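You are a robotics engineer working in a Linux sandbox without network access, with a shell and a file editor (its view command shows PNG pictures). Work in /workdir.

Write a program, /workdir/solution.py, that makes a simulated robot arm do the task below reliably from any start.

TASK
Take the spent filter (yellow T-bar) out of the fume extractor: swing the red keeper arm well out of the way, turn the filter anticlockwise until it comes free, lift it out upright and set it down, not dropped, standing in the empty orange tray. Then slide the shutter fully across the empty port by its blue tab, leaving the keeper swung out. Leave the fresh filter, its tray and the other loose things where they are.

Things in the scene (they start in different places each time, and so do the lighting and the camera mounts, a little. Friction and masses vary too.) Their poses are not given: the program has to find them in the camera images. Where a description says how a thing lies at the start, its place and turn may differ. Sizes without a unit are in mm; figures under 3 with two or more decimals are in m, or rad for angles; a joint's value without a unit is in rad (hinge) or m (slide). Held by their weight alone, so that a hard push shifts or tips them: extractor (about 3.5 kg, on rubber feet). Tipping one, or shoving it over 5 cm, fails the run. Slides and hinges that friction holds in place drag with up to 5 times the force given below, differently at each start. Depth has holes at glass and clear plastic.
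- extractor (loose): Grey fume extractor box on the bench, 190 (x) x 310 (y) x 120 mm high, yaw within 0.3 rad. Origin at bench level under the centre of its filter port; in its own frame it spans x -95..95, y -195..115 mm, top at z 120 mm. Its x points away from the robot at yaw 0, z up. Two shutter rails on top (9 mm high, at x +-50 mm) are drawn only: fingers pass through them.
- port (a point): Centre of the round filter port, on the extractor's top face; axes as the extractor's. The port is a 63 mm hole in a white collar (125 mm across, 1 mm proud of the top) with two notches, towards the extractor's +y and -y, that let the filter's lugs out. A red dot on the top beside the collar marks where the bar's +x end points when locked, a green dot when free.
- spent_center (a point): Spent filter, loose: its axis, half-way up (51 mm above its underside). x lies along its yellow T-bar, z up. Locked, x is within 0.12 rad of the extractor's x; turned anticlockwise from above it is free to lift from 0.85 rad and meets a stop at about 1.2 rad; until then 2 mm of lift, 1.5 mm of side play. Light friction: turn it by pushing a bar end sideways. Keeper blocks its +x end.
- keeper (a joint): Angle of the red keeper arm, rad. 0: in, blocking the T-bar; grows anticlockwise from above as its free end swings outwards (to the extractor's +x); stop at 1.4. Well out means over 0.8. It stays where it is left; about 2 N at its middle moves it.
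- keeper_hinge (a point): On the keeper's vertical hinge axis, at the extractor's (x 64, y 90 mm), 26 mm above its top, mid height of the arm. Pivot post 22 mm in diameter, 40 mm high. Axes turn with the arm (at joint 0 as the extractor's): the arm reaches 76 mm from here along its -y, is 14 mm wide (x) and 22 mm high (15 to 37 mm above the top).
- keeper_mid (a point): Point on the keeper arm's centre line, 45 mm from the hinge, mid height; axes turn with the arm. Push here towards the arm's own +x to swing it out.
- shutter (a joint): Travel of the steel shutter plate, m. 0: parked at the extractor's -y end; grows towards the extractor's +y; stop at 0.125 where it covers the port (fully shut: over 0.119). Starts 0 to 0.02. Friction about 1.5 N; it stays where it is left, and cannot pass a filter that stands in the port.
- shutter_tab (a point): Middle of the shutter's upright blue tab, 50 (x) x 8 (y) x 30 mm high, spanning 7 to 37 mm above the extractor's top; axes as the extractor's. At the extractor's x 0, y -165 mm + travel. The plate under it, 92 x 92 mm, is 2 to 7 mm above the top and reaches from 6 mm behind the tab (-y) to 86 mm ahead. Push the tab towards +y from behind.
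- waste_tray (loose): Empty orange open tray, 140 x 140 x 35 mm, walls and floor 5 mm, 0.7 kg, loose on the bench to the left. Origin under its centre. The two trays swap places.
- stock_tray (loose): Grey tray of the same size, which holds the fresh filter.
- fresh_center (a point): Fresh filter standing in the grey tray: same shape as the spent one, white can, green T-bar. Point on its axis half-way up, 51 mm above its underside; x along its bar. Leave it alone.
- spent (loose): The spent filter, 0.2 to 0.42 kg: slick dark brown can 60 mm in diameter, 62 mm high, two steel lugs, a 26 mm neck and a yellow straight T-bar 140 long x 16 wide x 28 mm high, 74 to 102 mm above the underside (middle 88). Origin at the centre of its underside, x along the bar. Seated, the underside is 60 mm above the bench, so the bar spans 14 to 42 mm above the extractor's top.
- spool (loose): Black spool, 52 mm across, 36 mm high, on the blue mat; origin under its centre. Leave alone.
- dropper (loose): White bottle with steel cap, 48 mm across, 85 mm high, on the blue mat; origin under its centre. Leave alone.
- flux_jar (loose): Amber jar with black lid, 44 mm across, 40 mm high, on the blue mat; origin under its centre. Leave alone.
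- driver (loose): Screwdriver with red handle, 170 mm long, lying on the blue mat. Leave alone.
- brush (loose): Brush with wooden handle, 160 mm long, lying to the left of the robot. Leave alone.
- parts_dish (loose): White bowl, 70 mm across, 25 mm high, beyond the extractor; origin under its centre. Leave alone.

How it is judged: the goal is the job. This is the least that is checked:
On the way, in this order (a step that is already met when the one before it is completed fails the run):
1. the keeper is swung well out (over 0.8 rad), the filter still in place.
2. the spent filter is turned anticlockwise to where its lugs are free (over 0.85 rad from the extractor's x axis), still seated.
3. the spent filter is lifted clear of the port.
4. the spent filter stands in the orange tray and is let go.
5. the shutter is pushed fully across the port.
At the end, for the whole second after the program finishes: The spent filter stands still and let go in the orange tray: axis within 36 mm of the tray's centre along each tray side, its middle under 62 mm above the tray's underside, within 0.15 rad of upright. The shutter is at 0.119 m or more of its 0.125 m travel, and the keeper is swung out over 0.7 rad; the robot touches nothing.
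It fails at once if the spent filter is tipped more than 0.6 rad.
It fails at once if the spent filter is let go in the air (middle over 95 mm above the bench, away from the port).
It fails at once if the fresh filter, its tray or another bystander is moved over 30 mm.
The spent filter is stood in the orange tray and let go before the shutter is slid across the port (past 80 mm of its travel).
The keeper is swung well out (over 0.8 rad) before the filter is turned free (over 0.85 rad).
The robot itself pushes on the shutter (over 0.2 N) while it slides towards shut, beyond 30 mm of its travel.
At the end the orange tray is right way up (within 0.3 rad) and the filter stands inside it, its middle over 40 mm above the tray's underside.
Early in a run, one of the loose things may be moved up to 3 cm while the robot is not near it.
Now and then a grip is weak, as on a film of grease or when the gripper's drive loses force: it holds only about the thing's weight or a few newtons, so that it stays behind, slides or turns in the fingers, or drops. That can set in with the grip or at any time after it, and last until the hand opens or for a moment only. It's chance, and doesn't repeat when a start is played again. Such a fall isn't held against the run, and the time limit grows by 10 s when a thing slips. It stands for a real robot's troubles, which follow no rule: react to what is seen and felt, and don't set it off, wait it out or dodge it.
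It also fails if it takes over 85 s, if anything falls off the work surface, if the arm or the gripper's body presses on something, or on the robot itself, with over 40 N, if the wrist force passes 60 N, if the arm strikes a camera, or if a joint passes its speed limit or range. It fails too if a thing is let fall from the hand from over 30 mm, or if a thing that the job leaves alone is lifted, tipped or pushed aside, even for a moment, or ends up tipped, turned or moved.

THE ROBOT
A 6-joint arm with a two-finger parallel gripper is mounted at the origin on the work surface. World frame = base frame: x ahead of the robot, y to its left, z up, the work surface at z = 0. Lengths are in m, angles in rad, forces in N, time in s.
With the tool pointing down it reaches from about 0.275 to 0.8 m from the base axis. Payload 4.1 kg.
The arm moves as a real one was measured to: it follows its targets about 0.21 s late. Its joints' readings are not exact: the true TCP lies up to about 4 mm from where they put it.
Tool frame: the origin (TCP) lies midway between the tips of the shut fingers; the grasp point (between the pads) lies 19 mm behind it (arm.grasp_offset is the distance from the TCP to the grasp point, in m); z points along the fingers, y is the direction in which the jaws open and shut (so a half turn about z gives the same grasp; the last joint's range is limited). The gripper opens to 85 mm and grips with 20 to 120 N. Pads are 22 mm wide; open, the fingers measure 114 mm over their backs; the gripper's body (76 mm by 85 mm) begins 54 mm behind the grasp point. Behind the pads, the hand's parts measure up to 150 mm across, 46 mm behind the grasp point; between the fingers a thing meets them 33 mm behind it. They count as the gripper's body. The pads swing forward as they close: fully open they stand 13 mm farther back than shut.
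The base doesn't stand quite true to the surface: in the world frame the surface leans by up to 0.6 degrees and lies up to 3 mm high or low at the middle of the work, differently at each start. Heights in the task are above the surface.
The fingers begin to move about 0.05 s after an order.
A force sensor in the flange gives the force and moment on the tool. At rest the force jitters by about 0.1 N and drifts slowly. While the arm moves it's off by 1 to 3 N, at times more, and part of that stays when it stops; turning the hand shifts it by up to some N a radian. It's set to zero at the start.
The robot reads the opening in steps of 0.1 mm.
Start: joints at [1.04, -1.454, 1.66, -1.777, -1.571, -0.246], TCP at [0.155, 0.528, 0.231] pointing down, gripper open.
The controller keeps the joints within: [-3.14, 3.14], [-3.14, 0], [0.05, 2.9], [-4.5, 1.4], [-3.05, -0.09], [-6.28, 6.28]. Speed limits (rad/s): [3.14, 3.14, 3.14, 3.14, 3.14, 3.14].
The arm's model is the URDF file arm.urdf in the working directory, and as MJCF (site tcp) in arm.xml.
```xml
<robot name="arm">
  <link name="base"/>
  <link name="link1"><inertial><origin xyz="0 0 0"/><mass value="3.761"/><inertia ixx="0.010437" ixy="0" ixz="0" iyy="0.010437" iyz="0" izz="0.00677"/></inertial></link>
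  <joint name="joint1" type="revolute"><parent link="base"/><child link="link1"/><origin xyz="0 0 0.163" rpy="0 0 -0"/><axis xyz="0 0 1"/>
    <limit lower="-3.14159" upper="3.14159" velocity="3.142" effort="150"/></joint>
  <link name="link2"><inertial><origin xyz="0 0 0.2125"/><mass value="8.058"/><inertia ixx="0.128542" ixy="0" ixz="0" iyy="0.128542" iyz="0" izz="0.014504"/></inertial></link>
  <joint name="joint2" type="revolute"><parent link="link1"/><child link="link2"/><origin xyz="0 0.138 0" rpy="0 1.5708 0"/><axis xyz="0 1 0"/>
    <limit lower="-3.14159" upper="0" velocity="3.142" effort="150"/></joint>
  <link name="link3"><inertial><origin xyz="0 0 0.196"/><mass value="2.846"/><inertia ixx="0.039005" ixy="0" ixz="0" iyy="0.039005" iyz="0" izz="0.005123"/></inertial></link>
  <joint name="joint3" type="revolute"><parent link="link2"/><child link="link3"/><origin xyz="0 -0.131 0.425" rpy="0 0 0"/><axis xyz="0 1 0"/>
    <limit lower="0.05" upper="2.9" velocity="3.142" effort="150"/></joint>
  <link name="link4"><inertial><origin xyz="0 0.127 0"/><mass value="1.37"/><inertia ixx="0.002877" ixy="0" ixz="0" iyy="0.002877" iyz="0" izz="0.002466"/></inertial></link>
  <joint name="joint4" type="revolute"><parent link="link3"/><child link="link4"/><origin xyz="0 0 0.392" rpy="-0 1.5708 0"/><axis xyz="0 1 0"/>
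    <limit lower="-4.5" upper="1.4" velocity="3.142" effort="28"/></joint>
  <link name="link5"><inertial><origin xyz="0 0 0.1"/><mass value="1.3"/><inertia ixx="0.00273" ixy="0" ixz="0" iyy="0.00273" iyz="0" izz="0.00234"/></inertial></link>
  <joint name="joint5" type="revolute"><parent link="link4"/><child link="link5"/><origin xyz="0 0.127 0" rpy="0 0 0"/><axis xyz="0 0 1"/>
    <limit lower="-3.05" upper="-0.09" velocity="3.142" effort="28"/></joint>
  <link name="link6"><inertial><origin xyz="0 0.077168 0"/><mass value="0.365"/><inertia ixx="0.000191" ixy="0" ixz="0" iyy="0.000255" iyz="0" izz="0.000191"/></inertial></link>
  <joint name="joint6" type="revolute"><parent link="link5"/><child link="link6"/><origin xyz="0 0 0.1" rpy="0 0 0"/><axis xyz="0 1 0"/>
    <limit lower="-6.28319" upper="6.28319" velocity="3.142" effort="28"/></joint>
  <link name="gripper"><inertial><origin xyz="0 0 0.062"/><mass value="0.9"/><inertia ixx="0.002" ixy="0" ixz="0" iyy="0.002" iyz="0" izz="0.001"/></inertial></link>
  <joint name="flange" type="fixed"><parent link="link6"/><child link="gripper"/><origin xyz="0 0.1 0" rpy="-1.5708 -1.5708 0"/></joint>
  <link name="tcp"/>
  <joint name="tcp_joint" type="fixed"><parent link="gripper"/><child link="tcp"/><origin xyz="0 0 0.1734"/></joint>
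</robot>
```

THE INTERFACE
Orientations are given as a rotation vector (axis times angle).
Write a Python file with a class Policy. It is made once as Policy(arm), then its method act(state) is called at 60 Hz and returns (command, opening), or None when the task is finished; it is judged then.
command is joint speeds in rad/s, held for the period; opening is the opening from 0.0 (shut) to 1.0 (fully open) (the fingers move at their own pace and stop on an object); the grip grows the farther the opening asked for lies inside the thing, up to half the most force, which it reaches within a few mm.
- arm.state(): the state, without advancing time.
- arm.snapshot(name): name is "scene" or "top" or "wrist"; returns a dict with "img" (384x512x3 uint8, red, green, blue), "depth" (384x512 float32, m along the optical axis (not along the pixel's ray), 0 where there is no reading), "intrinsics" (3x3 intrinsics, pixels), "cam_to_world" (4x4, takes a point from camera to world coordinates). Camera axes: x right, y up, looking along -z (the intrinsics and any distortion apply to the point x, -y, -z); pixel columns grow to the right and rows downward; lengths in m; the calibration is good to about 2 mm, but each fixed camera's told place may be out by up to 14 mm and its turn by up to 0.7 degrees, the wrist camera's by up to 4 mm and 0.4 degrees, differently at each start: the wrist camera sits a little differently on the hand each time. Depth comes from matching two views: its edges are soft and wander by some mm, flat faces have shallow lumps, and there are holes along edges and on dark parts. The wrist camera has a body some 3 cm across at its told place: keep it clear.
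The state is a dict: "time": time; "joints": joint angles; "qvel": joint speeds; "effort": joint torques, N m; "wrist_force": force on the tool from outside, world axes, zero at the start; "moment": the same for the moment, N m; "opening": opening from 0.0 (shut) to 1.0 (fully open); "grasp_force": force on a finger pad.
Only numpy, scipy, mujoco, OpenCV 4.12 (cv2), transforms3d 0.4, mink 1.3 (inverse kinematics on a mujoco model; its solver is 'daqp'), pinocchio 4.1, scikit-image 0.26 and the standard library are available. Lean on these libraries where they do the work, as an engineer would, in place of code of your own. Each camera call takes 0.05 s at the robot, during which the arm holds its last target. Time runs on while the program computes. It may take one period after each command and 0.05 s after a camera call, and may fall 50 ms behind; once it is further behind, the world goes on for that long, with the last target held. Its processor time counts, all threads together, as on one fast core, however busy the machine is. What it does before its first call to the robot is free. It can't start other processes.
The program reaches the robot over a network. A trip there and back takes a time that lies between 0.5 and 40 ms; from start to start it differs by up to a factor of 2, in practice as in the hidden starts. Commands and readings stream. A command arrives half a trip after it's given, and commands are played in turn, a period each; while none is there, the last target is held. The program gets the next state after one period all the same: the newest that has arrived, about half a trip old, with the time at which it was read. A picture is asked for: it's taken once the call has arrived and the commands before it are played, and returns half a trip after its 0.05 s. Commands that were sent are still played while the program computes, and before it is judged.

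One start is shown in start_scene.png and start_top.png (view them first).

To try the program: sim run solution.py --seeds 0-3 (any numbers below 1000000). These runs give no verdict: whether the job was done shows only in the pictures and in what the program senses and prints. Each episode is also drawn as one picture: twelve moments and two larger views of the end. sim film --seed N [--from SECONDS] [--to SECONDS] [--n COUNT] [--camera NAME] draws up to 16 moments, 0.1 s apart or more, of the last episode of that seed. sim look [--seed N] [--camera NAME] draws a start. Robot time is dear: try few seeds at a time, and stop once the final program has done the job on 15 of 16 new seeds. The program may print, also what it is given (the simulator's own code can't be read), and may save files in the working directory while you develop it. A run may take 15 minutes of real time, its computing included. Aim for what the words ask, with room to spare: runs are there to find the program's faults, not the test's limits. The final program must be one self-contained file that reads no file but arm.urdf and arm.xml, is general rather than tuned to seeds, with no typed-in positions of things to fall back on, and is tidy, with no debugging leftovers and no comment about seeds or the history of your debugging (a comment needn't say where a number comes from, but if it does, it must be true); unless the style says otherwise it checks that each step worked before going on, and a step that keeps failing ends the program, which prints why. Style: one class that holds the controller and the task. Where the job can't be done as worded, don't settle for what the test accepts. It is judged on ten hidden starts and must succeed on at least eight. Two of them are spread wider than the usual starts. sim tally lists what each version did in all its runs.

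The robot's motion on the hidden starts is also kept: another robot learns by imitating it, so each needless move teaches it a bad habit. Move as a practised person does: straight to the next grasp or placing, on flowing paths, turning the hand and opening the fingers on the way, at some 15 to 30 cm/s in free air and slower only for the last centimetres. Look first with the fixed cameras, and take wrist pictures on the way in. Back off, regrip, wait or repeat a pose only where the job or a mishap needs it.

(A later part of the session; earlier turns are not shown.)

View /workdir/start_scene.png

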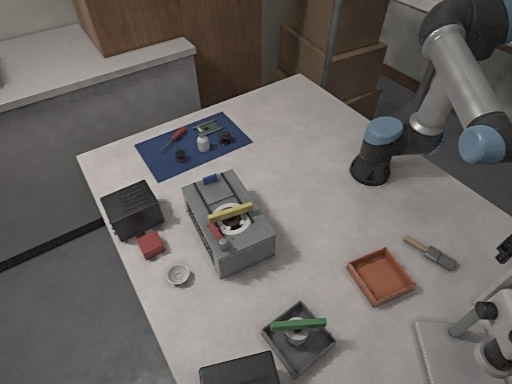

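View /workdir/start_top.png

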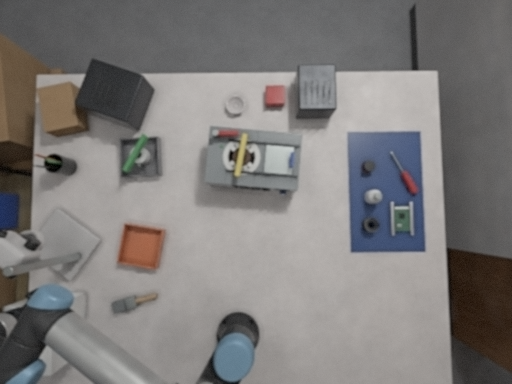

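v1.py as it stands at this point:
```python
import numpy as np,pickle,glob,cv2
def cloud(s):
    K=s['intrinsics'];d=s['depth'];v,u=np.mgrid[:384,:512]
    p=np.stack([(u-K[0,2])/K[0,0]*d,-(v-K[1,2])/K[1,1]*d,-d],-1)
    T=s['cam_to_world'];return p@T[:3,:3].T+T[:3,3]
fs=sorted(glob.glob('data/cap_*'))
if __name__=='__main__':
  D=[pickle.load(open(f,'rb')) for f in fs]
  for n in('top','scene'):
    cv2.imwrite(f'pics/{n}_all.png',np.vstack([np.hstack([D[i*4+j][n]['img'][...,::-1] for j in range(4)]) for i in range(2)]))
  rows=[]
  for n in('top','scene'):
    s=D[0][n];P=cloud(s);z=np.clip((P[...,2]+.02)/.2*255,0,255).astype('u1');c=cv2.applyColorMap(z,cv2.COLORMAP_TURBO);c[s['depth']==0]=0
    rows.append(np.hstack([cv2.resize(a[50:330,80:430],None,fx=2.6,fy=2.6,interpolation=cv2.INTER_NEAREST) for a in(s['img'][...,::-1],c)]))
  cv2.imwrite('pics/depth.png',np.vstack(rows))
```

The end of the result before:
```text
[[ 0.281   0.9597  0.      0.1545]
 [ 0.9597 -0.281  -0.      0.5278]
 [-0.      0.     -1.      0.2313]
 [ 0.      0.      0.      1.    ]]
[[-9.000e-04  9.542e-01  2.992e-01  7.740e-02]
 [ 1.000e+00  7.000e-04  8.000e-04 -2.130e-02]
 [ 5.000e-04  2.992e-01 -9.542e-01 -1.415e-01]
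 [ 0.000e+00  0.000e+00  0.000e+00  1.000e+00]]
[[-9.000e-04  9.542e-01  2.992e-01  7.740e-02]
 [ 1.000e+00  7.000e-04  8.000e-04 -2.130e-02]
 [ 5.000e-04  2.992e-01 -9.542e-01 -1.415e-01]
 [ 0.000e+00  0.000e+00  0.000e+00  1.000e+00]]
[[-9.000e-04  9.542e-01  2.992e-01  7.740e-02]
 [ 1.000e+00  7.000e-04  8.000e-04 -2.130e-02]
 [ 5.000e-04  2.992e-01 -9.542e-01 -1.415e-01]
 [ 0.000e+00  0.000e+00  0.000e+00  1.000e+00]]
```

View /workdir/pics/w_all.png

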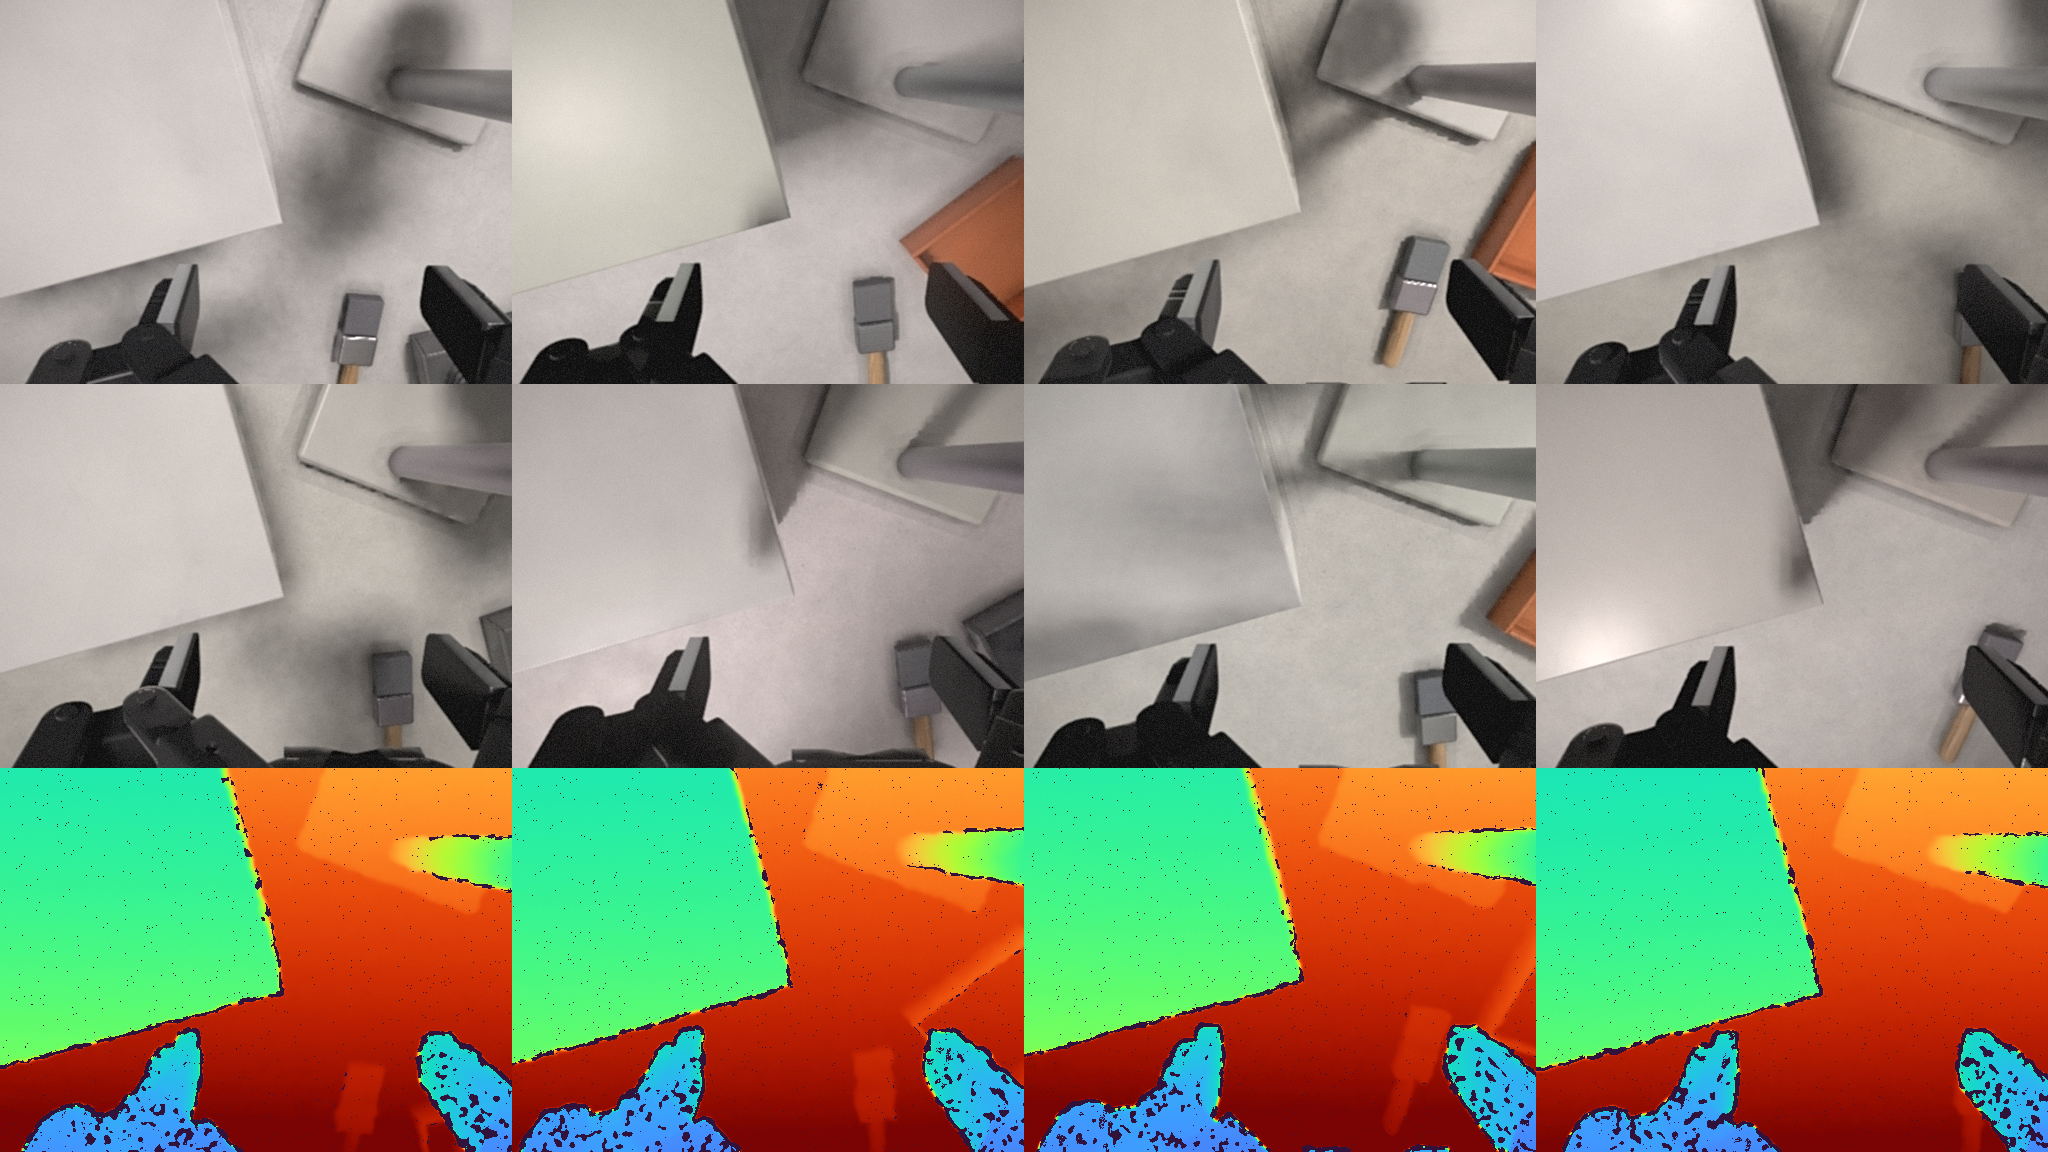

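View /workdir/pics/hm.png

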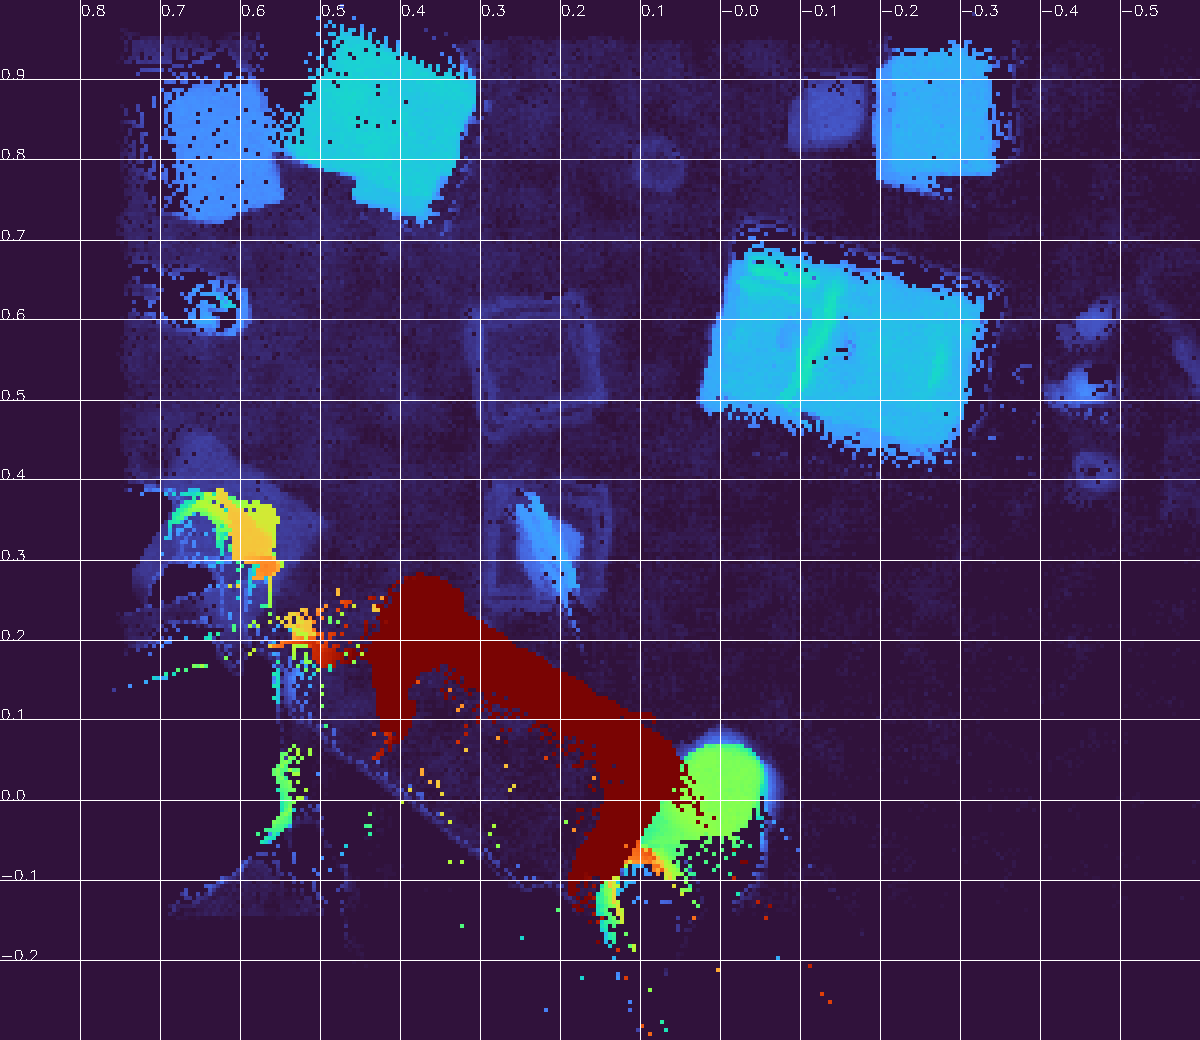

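```bash
cd /workdir; cat > v3.py <<'E'
from v1 import *
from scipy import ndimage as ni, optimize as op
import time
D=[pickle.load(open(f,'rb')) for f in fs]
M=np.array([[-9e-4,.9542,.2992,.0774],[1,7e-4,8e-4,-.0213],[5e-4,.2992,-.9542,-.1415],[0,0,0,1]])
K=D[0]['wrist']['intrinsics']
def proj(p,t):
    c=(p-M[:3,3]-t)@M[:3,:3]
    return np.stack([K[0,2]+K[0,0]*c[...,0]/-c[...,2],K[1,2]+K[1,1]*c[...,1]/c[...,2]],-1)
def edges(th,w=.011,g=.0425,z=-.013):
    E=[]
    for s in(1,-1):
        c=np.array([w,s*g,z])
        E+=[(c,c+[-2*w,0,0]),(c,c+[0,s*th,0]),(c,c+[0,0,-.03]),(c+[0,s*th,0],c+[0,s*th,-.03])]
    return np.array(E)
tiles=[]
for d in D:
    im=d['wrist']['img'];g=np.sqrt(cv2.cvtColor(im,cv2.COLOR_RGB2GRAY).astype('f4'));g=cv2.GaussianBlur(g,(0,0),1)
    gx,gy=cv2.Sobel(g,cv2.CV_32F,1,0),cv2.Sobel(g,cv2.CV_32F,0,1)
    def score(t,th=.0075):
        E=edges(th);s=np.linspace(.12,.88,8)[:,None,None];P=E[:,0]*(1-s)+E[:,1]*s
        uv=proj(P[None],t[:,None,None]);e=uv[:,-1]-uv[:,0];e/=np.linalg.norm(e,axis=-1,keepdims=True)
        c=[uv[...,1],uv[...,0]]
        return np.sqrt(np.abs((ni.map_coordinates(gx,c,order=1)*e[:,None,:,1]-ni.map_coordinates(gy,c,order=1)*e[:,None,:,0]).mean(1))).sum(1)
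    t0=time.time();G=np.mgrid[-6:7,-6:7,-6:7:2].reshape(3,-1).T*1e-3;t=G[score(G).argmax()]
    r=op.minimize(lambda x:-score(x[None,:3]*1e-3,x[3]*1e-3)[0],np.r_[t*1e3,7.5],method='Nelder-Mead',options=dict(initial_simplex=np.r_[t*1e3,7.5]+np.vstack([np.zeros(4),np.eye(4)*.5]),xatol=.05))
    print(r.x.round(1),round(r.fun,1),time.time()-t0)
    v=cv2.resize(cv2.convertScaleAbs(im[...,::-1],alpha=1.6),None,fx=4,fy=4,interpolation=cv2.INTER_CUBIC)
    for a,b in (proj(edges(r.x[3]*1e-3),r.x[:3]*1e-3)*4+1.5).astype(int): cv2.line(v,tuple(a),tuple(b),(0,0,255))
    tiles.append(np.hstack([v[940:1400,560:860],v[940:1400,1620:2000]]))
tiles.append(tiles[0]*0)
cv2.imwrite('pics/f.png',np.vstack([np.hstack(tiles[i*3:i*3+3]) for i in range(3)]))
E
python v3.py
```

View /workdir/pics/f.png

```text
[ 3.  -0.7  0.8  7.4] -17.7 0.11036205291748047
[1.9 2.4 1.4 7.8] -17.5 0.14310646057128906
[ 3.2  0.9 -2.9  7.4] -16.9 0.09052181243896484
[ 5.2 -0.3 -2.7  7.1] -16.7 0.0931541919708252
[-2.3 -0.7 -1.   7.1] -18.0 0.07832598686218262
[-2.6 -0.9  2.1  7.2] -16.5 0.08636188507080078
[0.3 0.9 1.9 7.9] -18.7 0.07109785079956055
[ 0.1 -1.4  3.7  7.6] -18.3 0.0745081901550293
```

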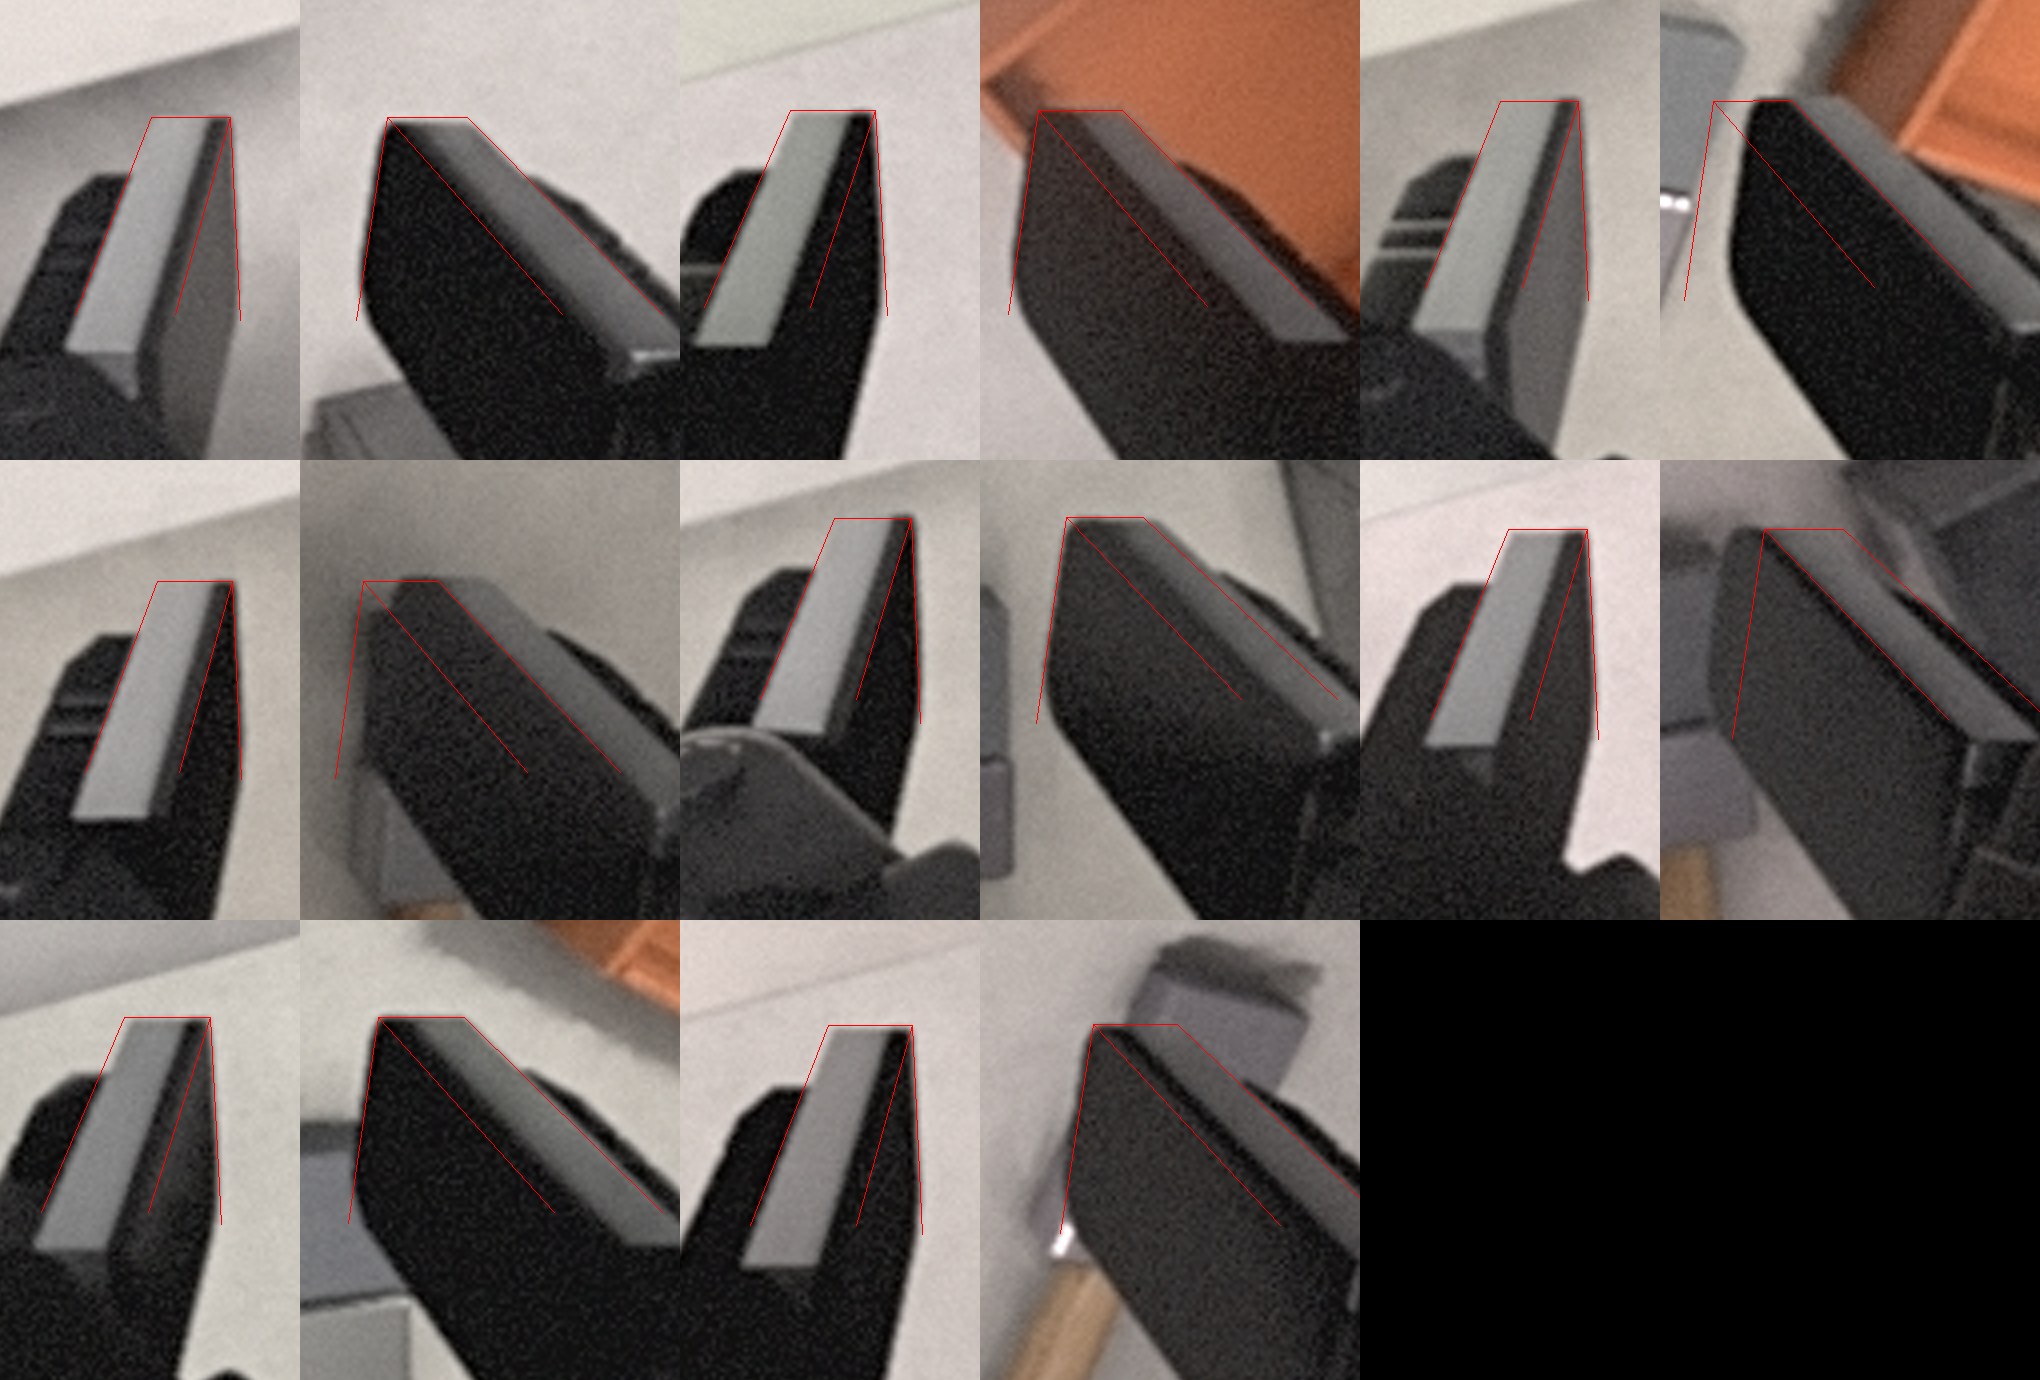

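```bash
cd /workdir; cat > v3.py <<'E'
from v1 import *
from scipy import ndimage as ni, optimize as op
import time
D=[pickle.load(open(f,'rb')) for f in fs]
M=np.array([[-9e-4,.9542,.2992,.0774],[1,7e-4,8e-4,-.0213],[5e-4,.2992,-.9542,-.1415],[0,0,0,1]])
K=D[0]['wrist']['intrinsics']
def proj(p,t):
    c=(p-M[:3,3]-t)@M[:3,:3]
    return np.stack([K[0,2]+K[0,0]*c[...,0]/-c[...,2],K[1,2]+K[1,1]*c[...,1]/c[...,2]],-1)
def edges(th=.0075,ru=.002,w=.011,g=.0425,z=-.013):
    E=[]
    for s in(1,-1):
        c=np.array([w,s*g,z]);r=c+[0,s*ru,0];o=c+[0,s*th,0];b=c+[-1.6*w,0,0];up=np.array([0,0,-.03])
        e=[(b,c),(c,o),(r+up,r) ,(o,o+up)]
        e[2]=(r,r+up)
        E+=[x[::s] for x in e]
    return np.array(E)
tiles=[]
for d in D:
    im=d['wrist']['img'];g=np.sqrt(cv2.cvtColor(im,cv2.COLOR_RGB2GRAY).astype('f4'));g=cv2.GaussianBlur(g,(0,0),1)
    gx,gy=cv2.Sobel(g,cv2.CV_32F,1,0),cv2.Sobel(g,cv2.CV_32F,0,1)
    def score(t,th=.0075,ru=.002,pr=0):
        E=edges(th,ru);s=np.linspace(.12,.88,8)[:,None,None];P=E[:,0]*(1-s)+E[:,1]*s
        uv=proj(P[None],t[:,None,None]);e=uv[:,-1]-uv[:,0];e/=np.linalg.norm(e,axis=-1,keepdims=True)
        c=[uv[...,1],uv[...,0]]
        v=(ni.map_coordinates(gx,c,order=1)*e[:,None,:,1]-ni.map_coordinates(gy,c,order=1)*e[:,None,:,0]).mean(1)
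        if pr:print(v.round(1))
        v[:,3::4]=abs(v[:,3::4])
        return np.sqrt(np.maximum(v,0)).sum(1)
    t0=time.time();G=np.mgrid[-6:7,-6:7,-6:7:2].reshape(3,-1).T*1e-3;t=G[score(G).argmax()]
    x0=np.r_[t*1e3,7.5,2]
    r=op.minimize(lambda x:-score(x[None,:3]*1e-3,*x[3:]*1e-3)[0],x0,method='Nelder-Mead',options=dict(initial_simplex=x0+np.vstack([np.zeros(5),np.eye(5)*.5]),xatol=.05))
    print(r.x.round(1),round(r.fun,1),time.time()-t0);score(r.x[None,:3]*1e-3,*r.x[3:]*1e-3,1)
    v=cv2.resize(cv2.convertScaleAbs(im[...,::-1],alpha=1.6),None,fx=4,fy=4,interpolation=cv2.INTER_CUBIC)
    for a,b in (proj(edges(*r.x[3:]*1e-3),r.x[:3]*1e-3)*4+1.5).astype(int): cv2.line(v,tuple(a),tuple(b),(0,0,255))
    tiles.append(np.hstack([v[940:1400,560:860],v[940:1400,1620:2000]]))
tiles.append(tiles[0]*0)
cv2.imwrite('pics/f.png',np.vstack([np.hstack(tiles[i*3:i*3+3]) for i in range(3)]))
E
python v3.py
```

View /workdir/pics/f.png

```text
[ 3.7 -0.6  0.2  7.4  2.1] -20.7 0.2248368263244629
[[18.6 11.2  5.4  0.7  8.1  1.5  8.7 -8.6]]
[1.  2.3 3.5 7.3 2. ] -19.8 0.16180896759033203
[[-0.2  4.1  4.8 -4.1 18.1  8.1 12.9 -7.9]]
[ 0.5 -0.6  1.6  7.9  2.7] -20.5 0.19600224494934082
[[16.8  5.8  7.2 -3.2  5.3  3.1  8.4 -6.4]]
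[ 1.5 -1.7  4.2  7.2  1.9] -18.6 0.17055201530456543
[[ 0.4  3.8  4.6 -5.1 15.   3.9  8.4 -8.2]]
[-2.2 -1.  -1.2  7.3  2.3] -19.7 0.09852004051208496
[[10.5  8.8  1.9  0.5 16.4  3.3  8.  -7.5]]
[-0.8 -0.4 -1.6  7.6  2.3] -19.0 0.19315528869628906
[[ 0.4  5.   6.8 -5.7 12.4  6.9  8.1 -4.7]]
[0.6 0.8 1.3 8.1 2.4] -22.8 0.10847997665405273
[[13.6 11.3  7.  -2.7 10.6  7.3  9.7 -5.7]]
[-1.6 -1.8  7.6  7.3  1.5] -19.7 0.18443870544433594
[[ 0.2  2.   3.9  7.  16.8  8.5 11.3 -7.9]]
```

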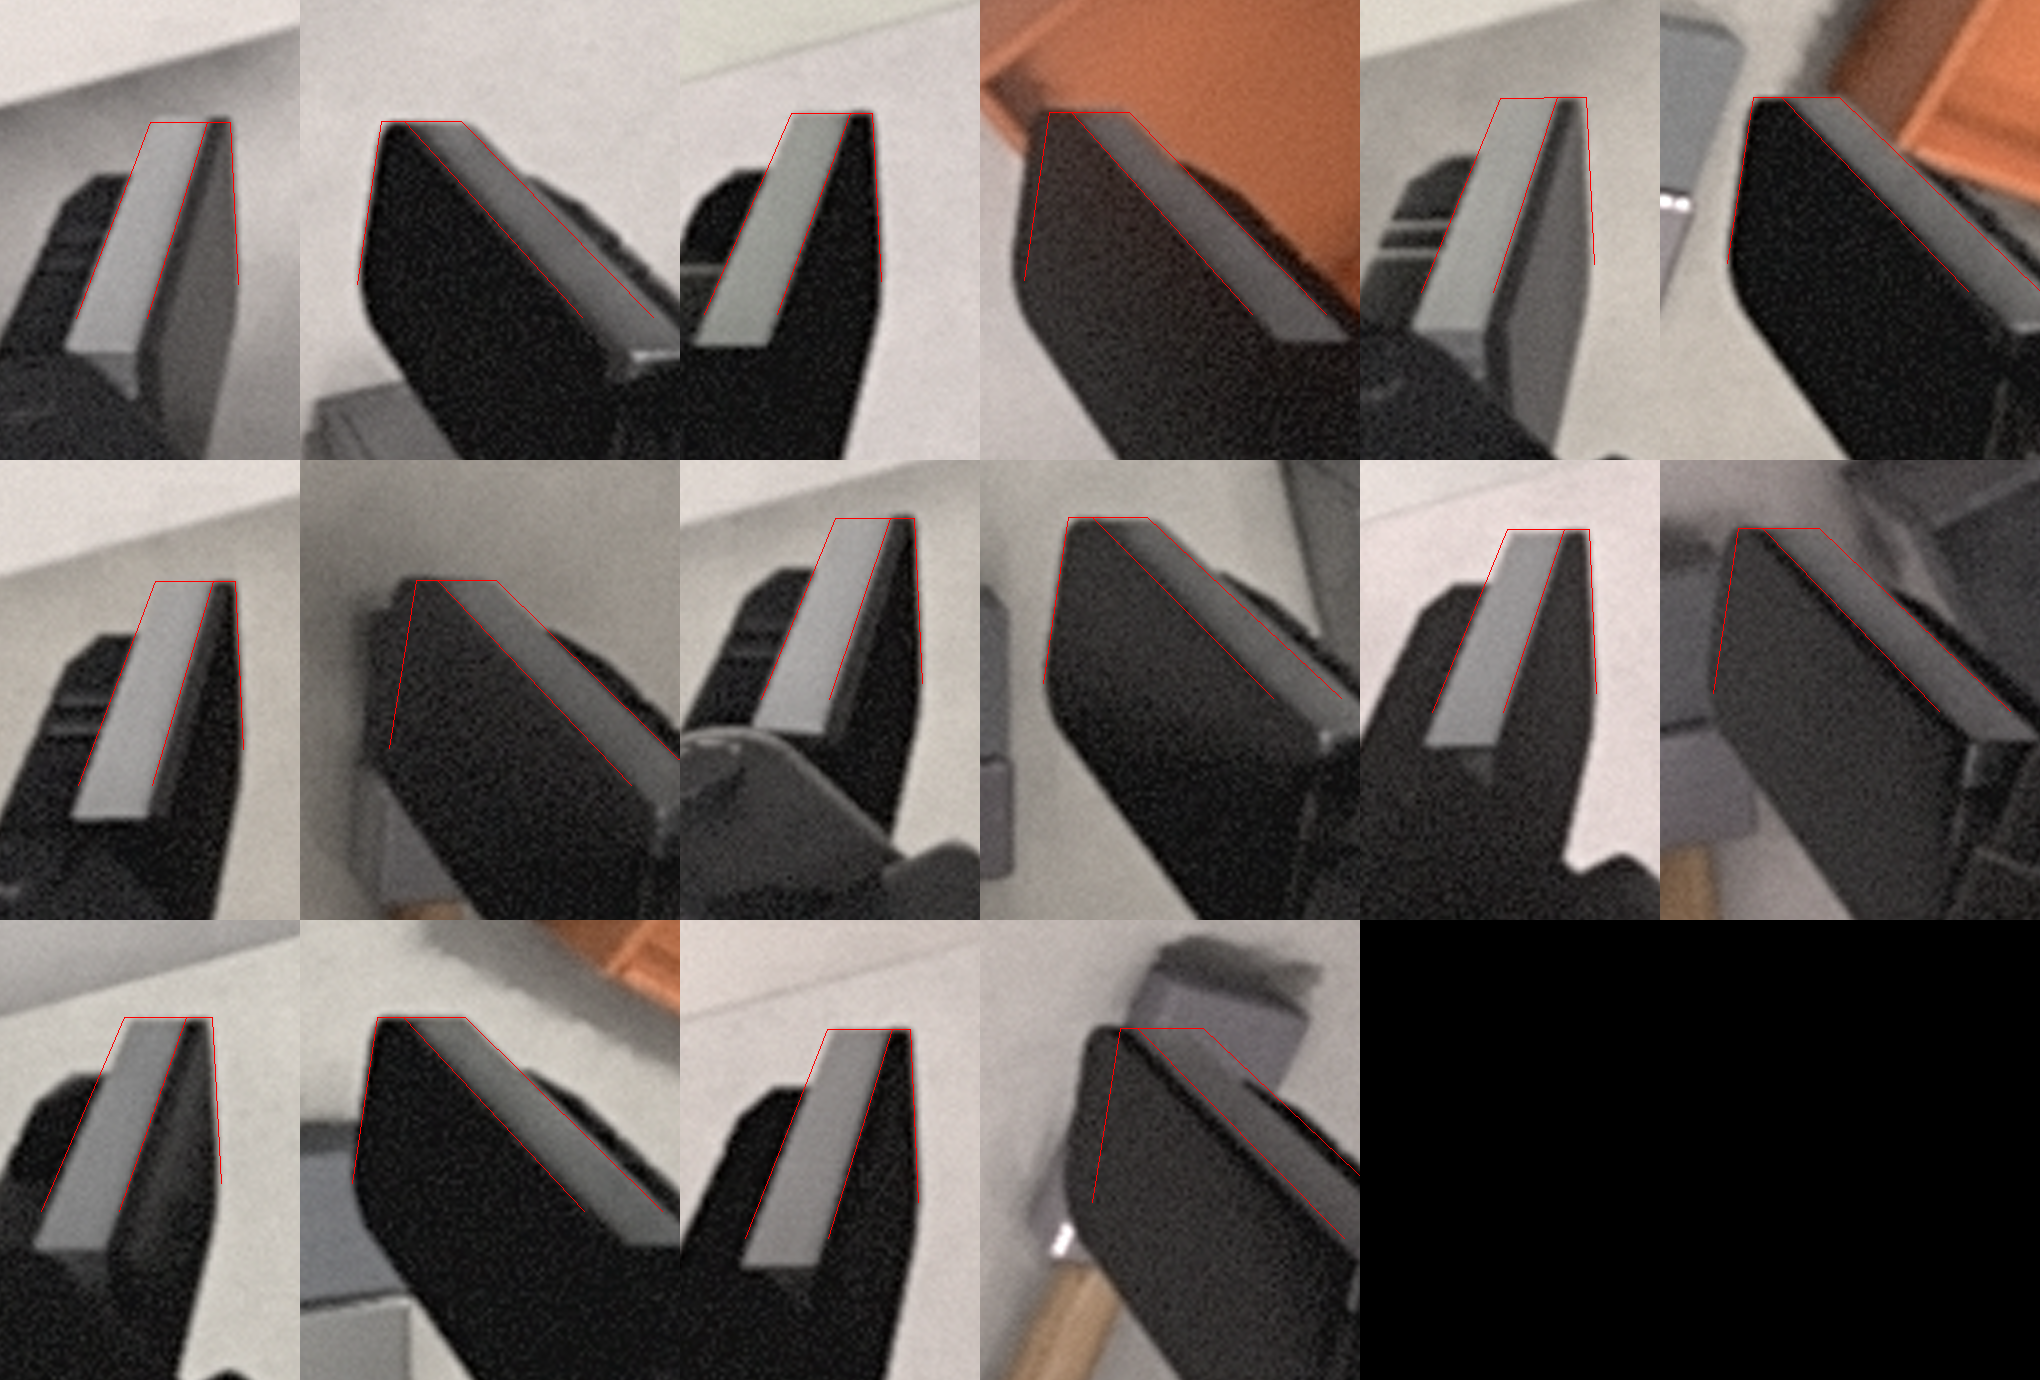

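```bash
cd /workdir; cat > v3.py <<'E'
from v1 import *
from scipy import ndimage as ni, optimize as op
import time
D=[pickle.load(open(f,'rb')) for f in fs]
M=np.array([[-9e-4,.9542,.2992,.0774],[1,7e-4,8e-4,-.0213],[5e-4,.2992,-.9542,-.1415],[0,0,0,1]])
K=D[0]['wrist']['intrinsics']
def proj(p,t):
    c=(p-M[:3,3]-t)@M[:3,:3]
    return np.stack([K[0,2]+K[0,0]*c[...,0]/-c[...,2],K[1,2]+K[1,1]*c[...,1]/c[...,2]],-1)
def edges(th=.0075,ru=.0025,w=.011,g=.0425,z=-.013):
    E=[]
    for s in(1,-1):
        c=np.array([w,s*g,z]);r=c+[0,s*ru,0];o=c+[0,s*th,0];b=c+[-2*w,0,0];up=np.array([0,0,-.025])
        e=[(b+up,b),(b,c),(c,o),(r,r+up)]
        E+=[x[::s] for x in e]
    return np.array(E)
tiles=[]
for d in D:
    im=d['wrist']['img'];g=np.sqrt(cv2.cvtColor(im,cv2.COLOR_RGB2GRAY).astype('f4'));g=cv2.GaussianBlur(g,(0,0),1.3)
    gx,gy=cv2.Sobel(g,cv2.CV_32F,1,0),cv2.Sobel(g,cv2.CV_32F,0,1)
    def score(t,pr=0):
        E=edges();s=np.linspace(.12,.88,6)[:,None,None];P=E[:,0]*(1-s)+E[:,1]*s
        uv=proj(P[None],t[:,None,None]);e=uv[:,-1]-uv[:,0];e/=np.linalg.norm(e,axis=-1,keepdims=True)
        c=[uv[...,1],uv[...,0]]
        v=(ni.map_coordinates(gx,c,order=1)*e[:,None,:,1]-ni.map_coordinates(gy,c,order=1)*e[:,None,:,0]).mean(1)
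        if pr:print(v.round(1))
        return v.sum(1)
    t0=time.time();G=np.mgrid[-6:7,-6:7,-6:7].reshape(3,-1).T*1e-3;t=G[score(G).argmax()]
    G=t+G[np.abs(G).max(1)<.0045]/4;t=G[score(G).argmax()]
    print(t*1e3,time.time()-t0);score(t[None],1)
    v=cv2.resize(cv2.convertScaleAbs(im[...,::-1],alpha=1.6),None,fx=4,fy=4,interpolation=cv2.INTER_CUBIC)
    for a,b in (proj(edges(),t)*4+1.5).astype(int): cv2.line(v,tuple(a),tuple(b),(0,0,255))
    tiles.append(np.hstack([v[940:1400,560:860],v[940:1400,1620:2000]]))
tiles.append(tiles[0]*0)
cv2.imwrite('pics/f.png',np.vstack([np.hstack(tiles[i*3:i*3+3]) for i in range(3)]))
E
python v3.py
```

View /workdir/pics/f.png

```text
[ 3.75 -0.75  0.25] 0.09448814392089844
[[ 1.2 14.8  9.6  5.1  2.4  6.6  1.4  7.2]]
[1.75 2.75 1.5 ] 0.07017016410827637
[[ 1.   8.5  4.5  2.7 11.7 15.8  6.   5.8]]
[-1.75 -0.25  2.25] 0.06595754623413086
[[14.3 14.1  1.   2.1  6.7  6.5 -0.1  1.7]]
[ 3.25 -1.    0.25] 0.06850910186767578
[[-0.4  2.5  5.1  0.7 10.6 13.   2.6  4.1]]
[-4. -1. -1.] 0.05836343765258789
[[12.3  8.7 -0.1  2.4 11.3 14.1 -0.1  1.9]]
[-1.   -0.25 -1.  ] 0.06081080436706543
[[ 1.2  0.6  4.3  6.3  7.7 11.5  5.9  4.8]]
[0.25 1.25 2.  ] 0.0570981502532959
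[[ 0.  11.2 10.3  6.4 11.2 11.1  6.2  4.4]]
[ 0.   -1.25  3.75] 0.05499911308288574
[[ 1.2  5.8  4.6  5.4 10.8 14.3  5.3  4.8]]
```

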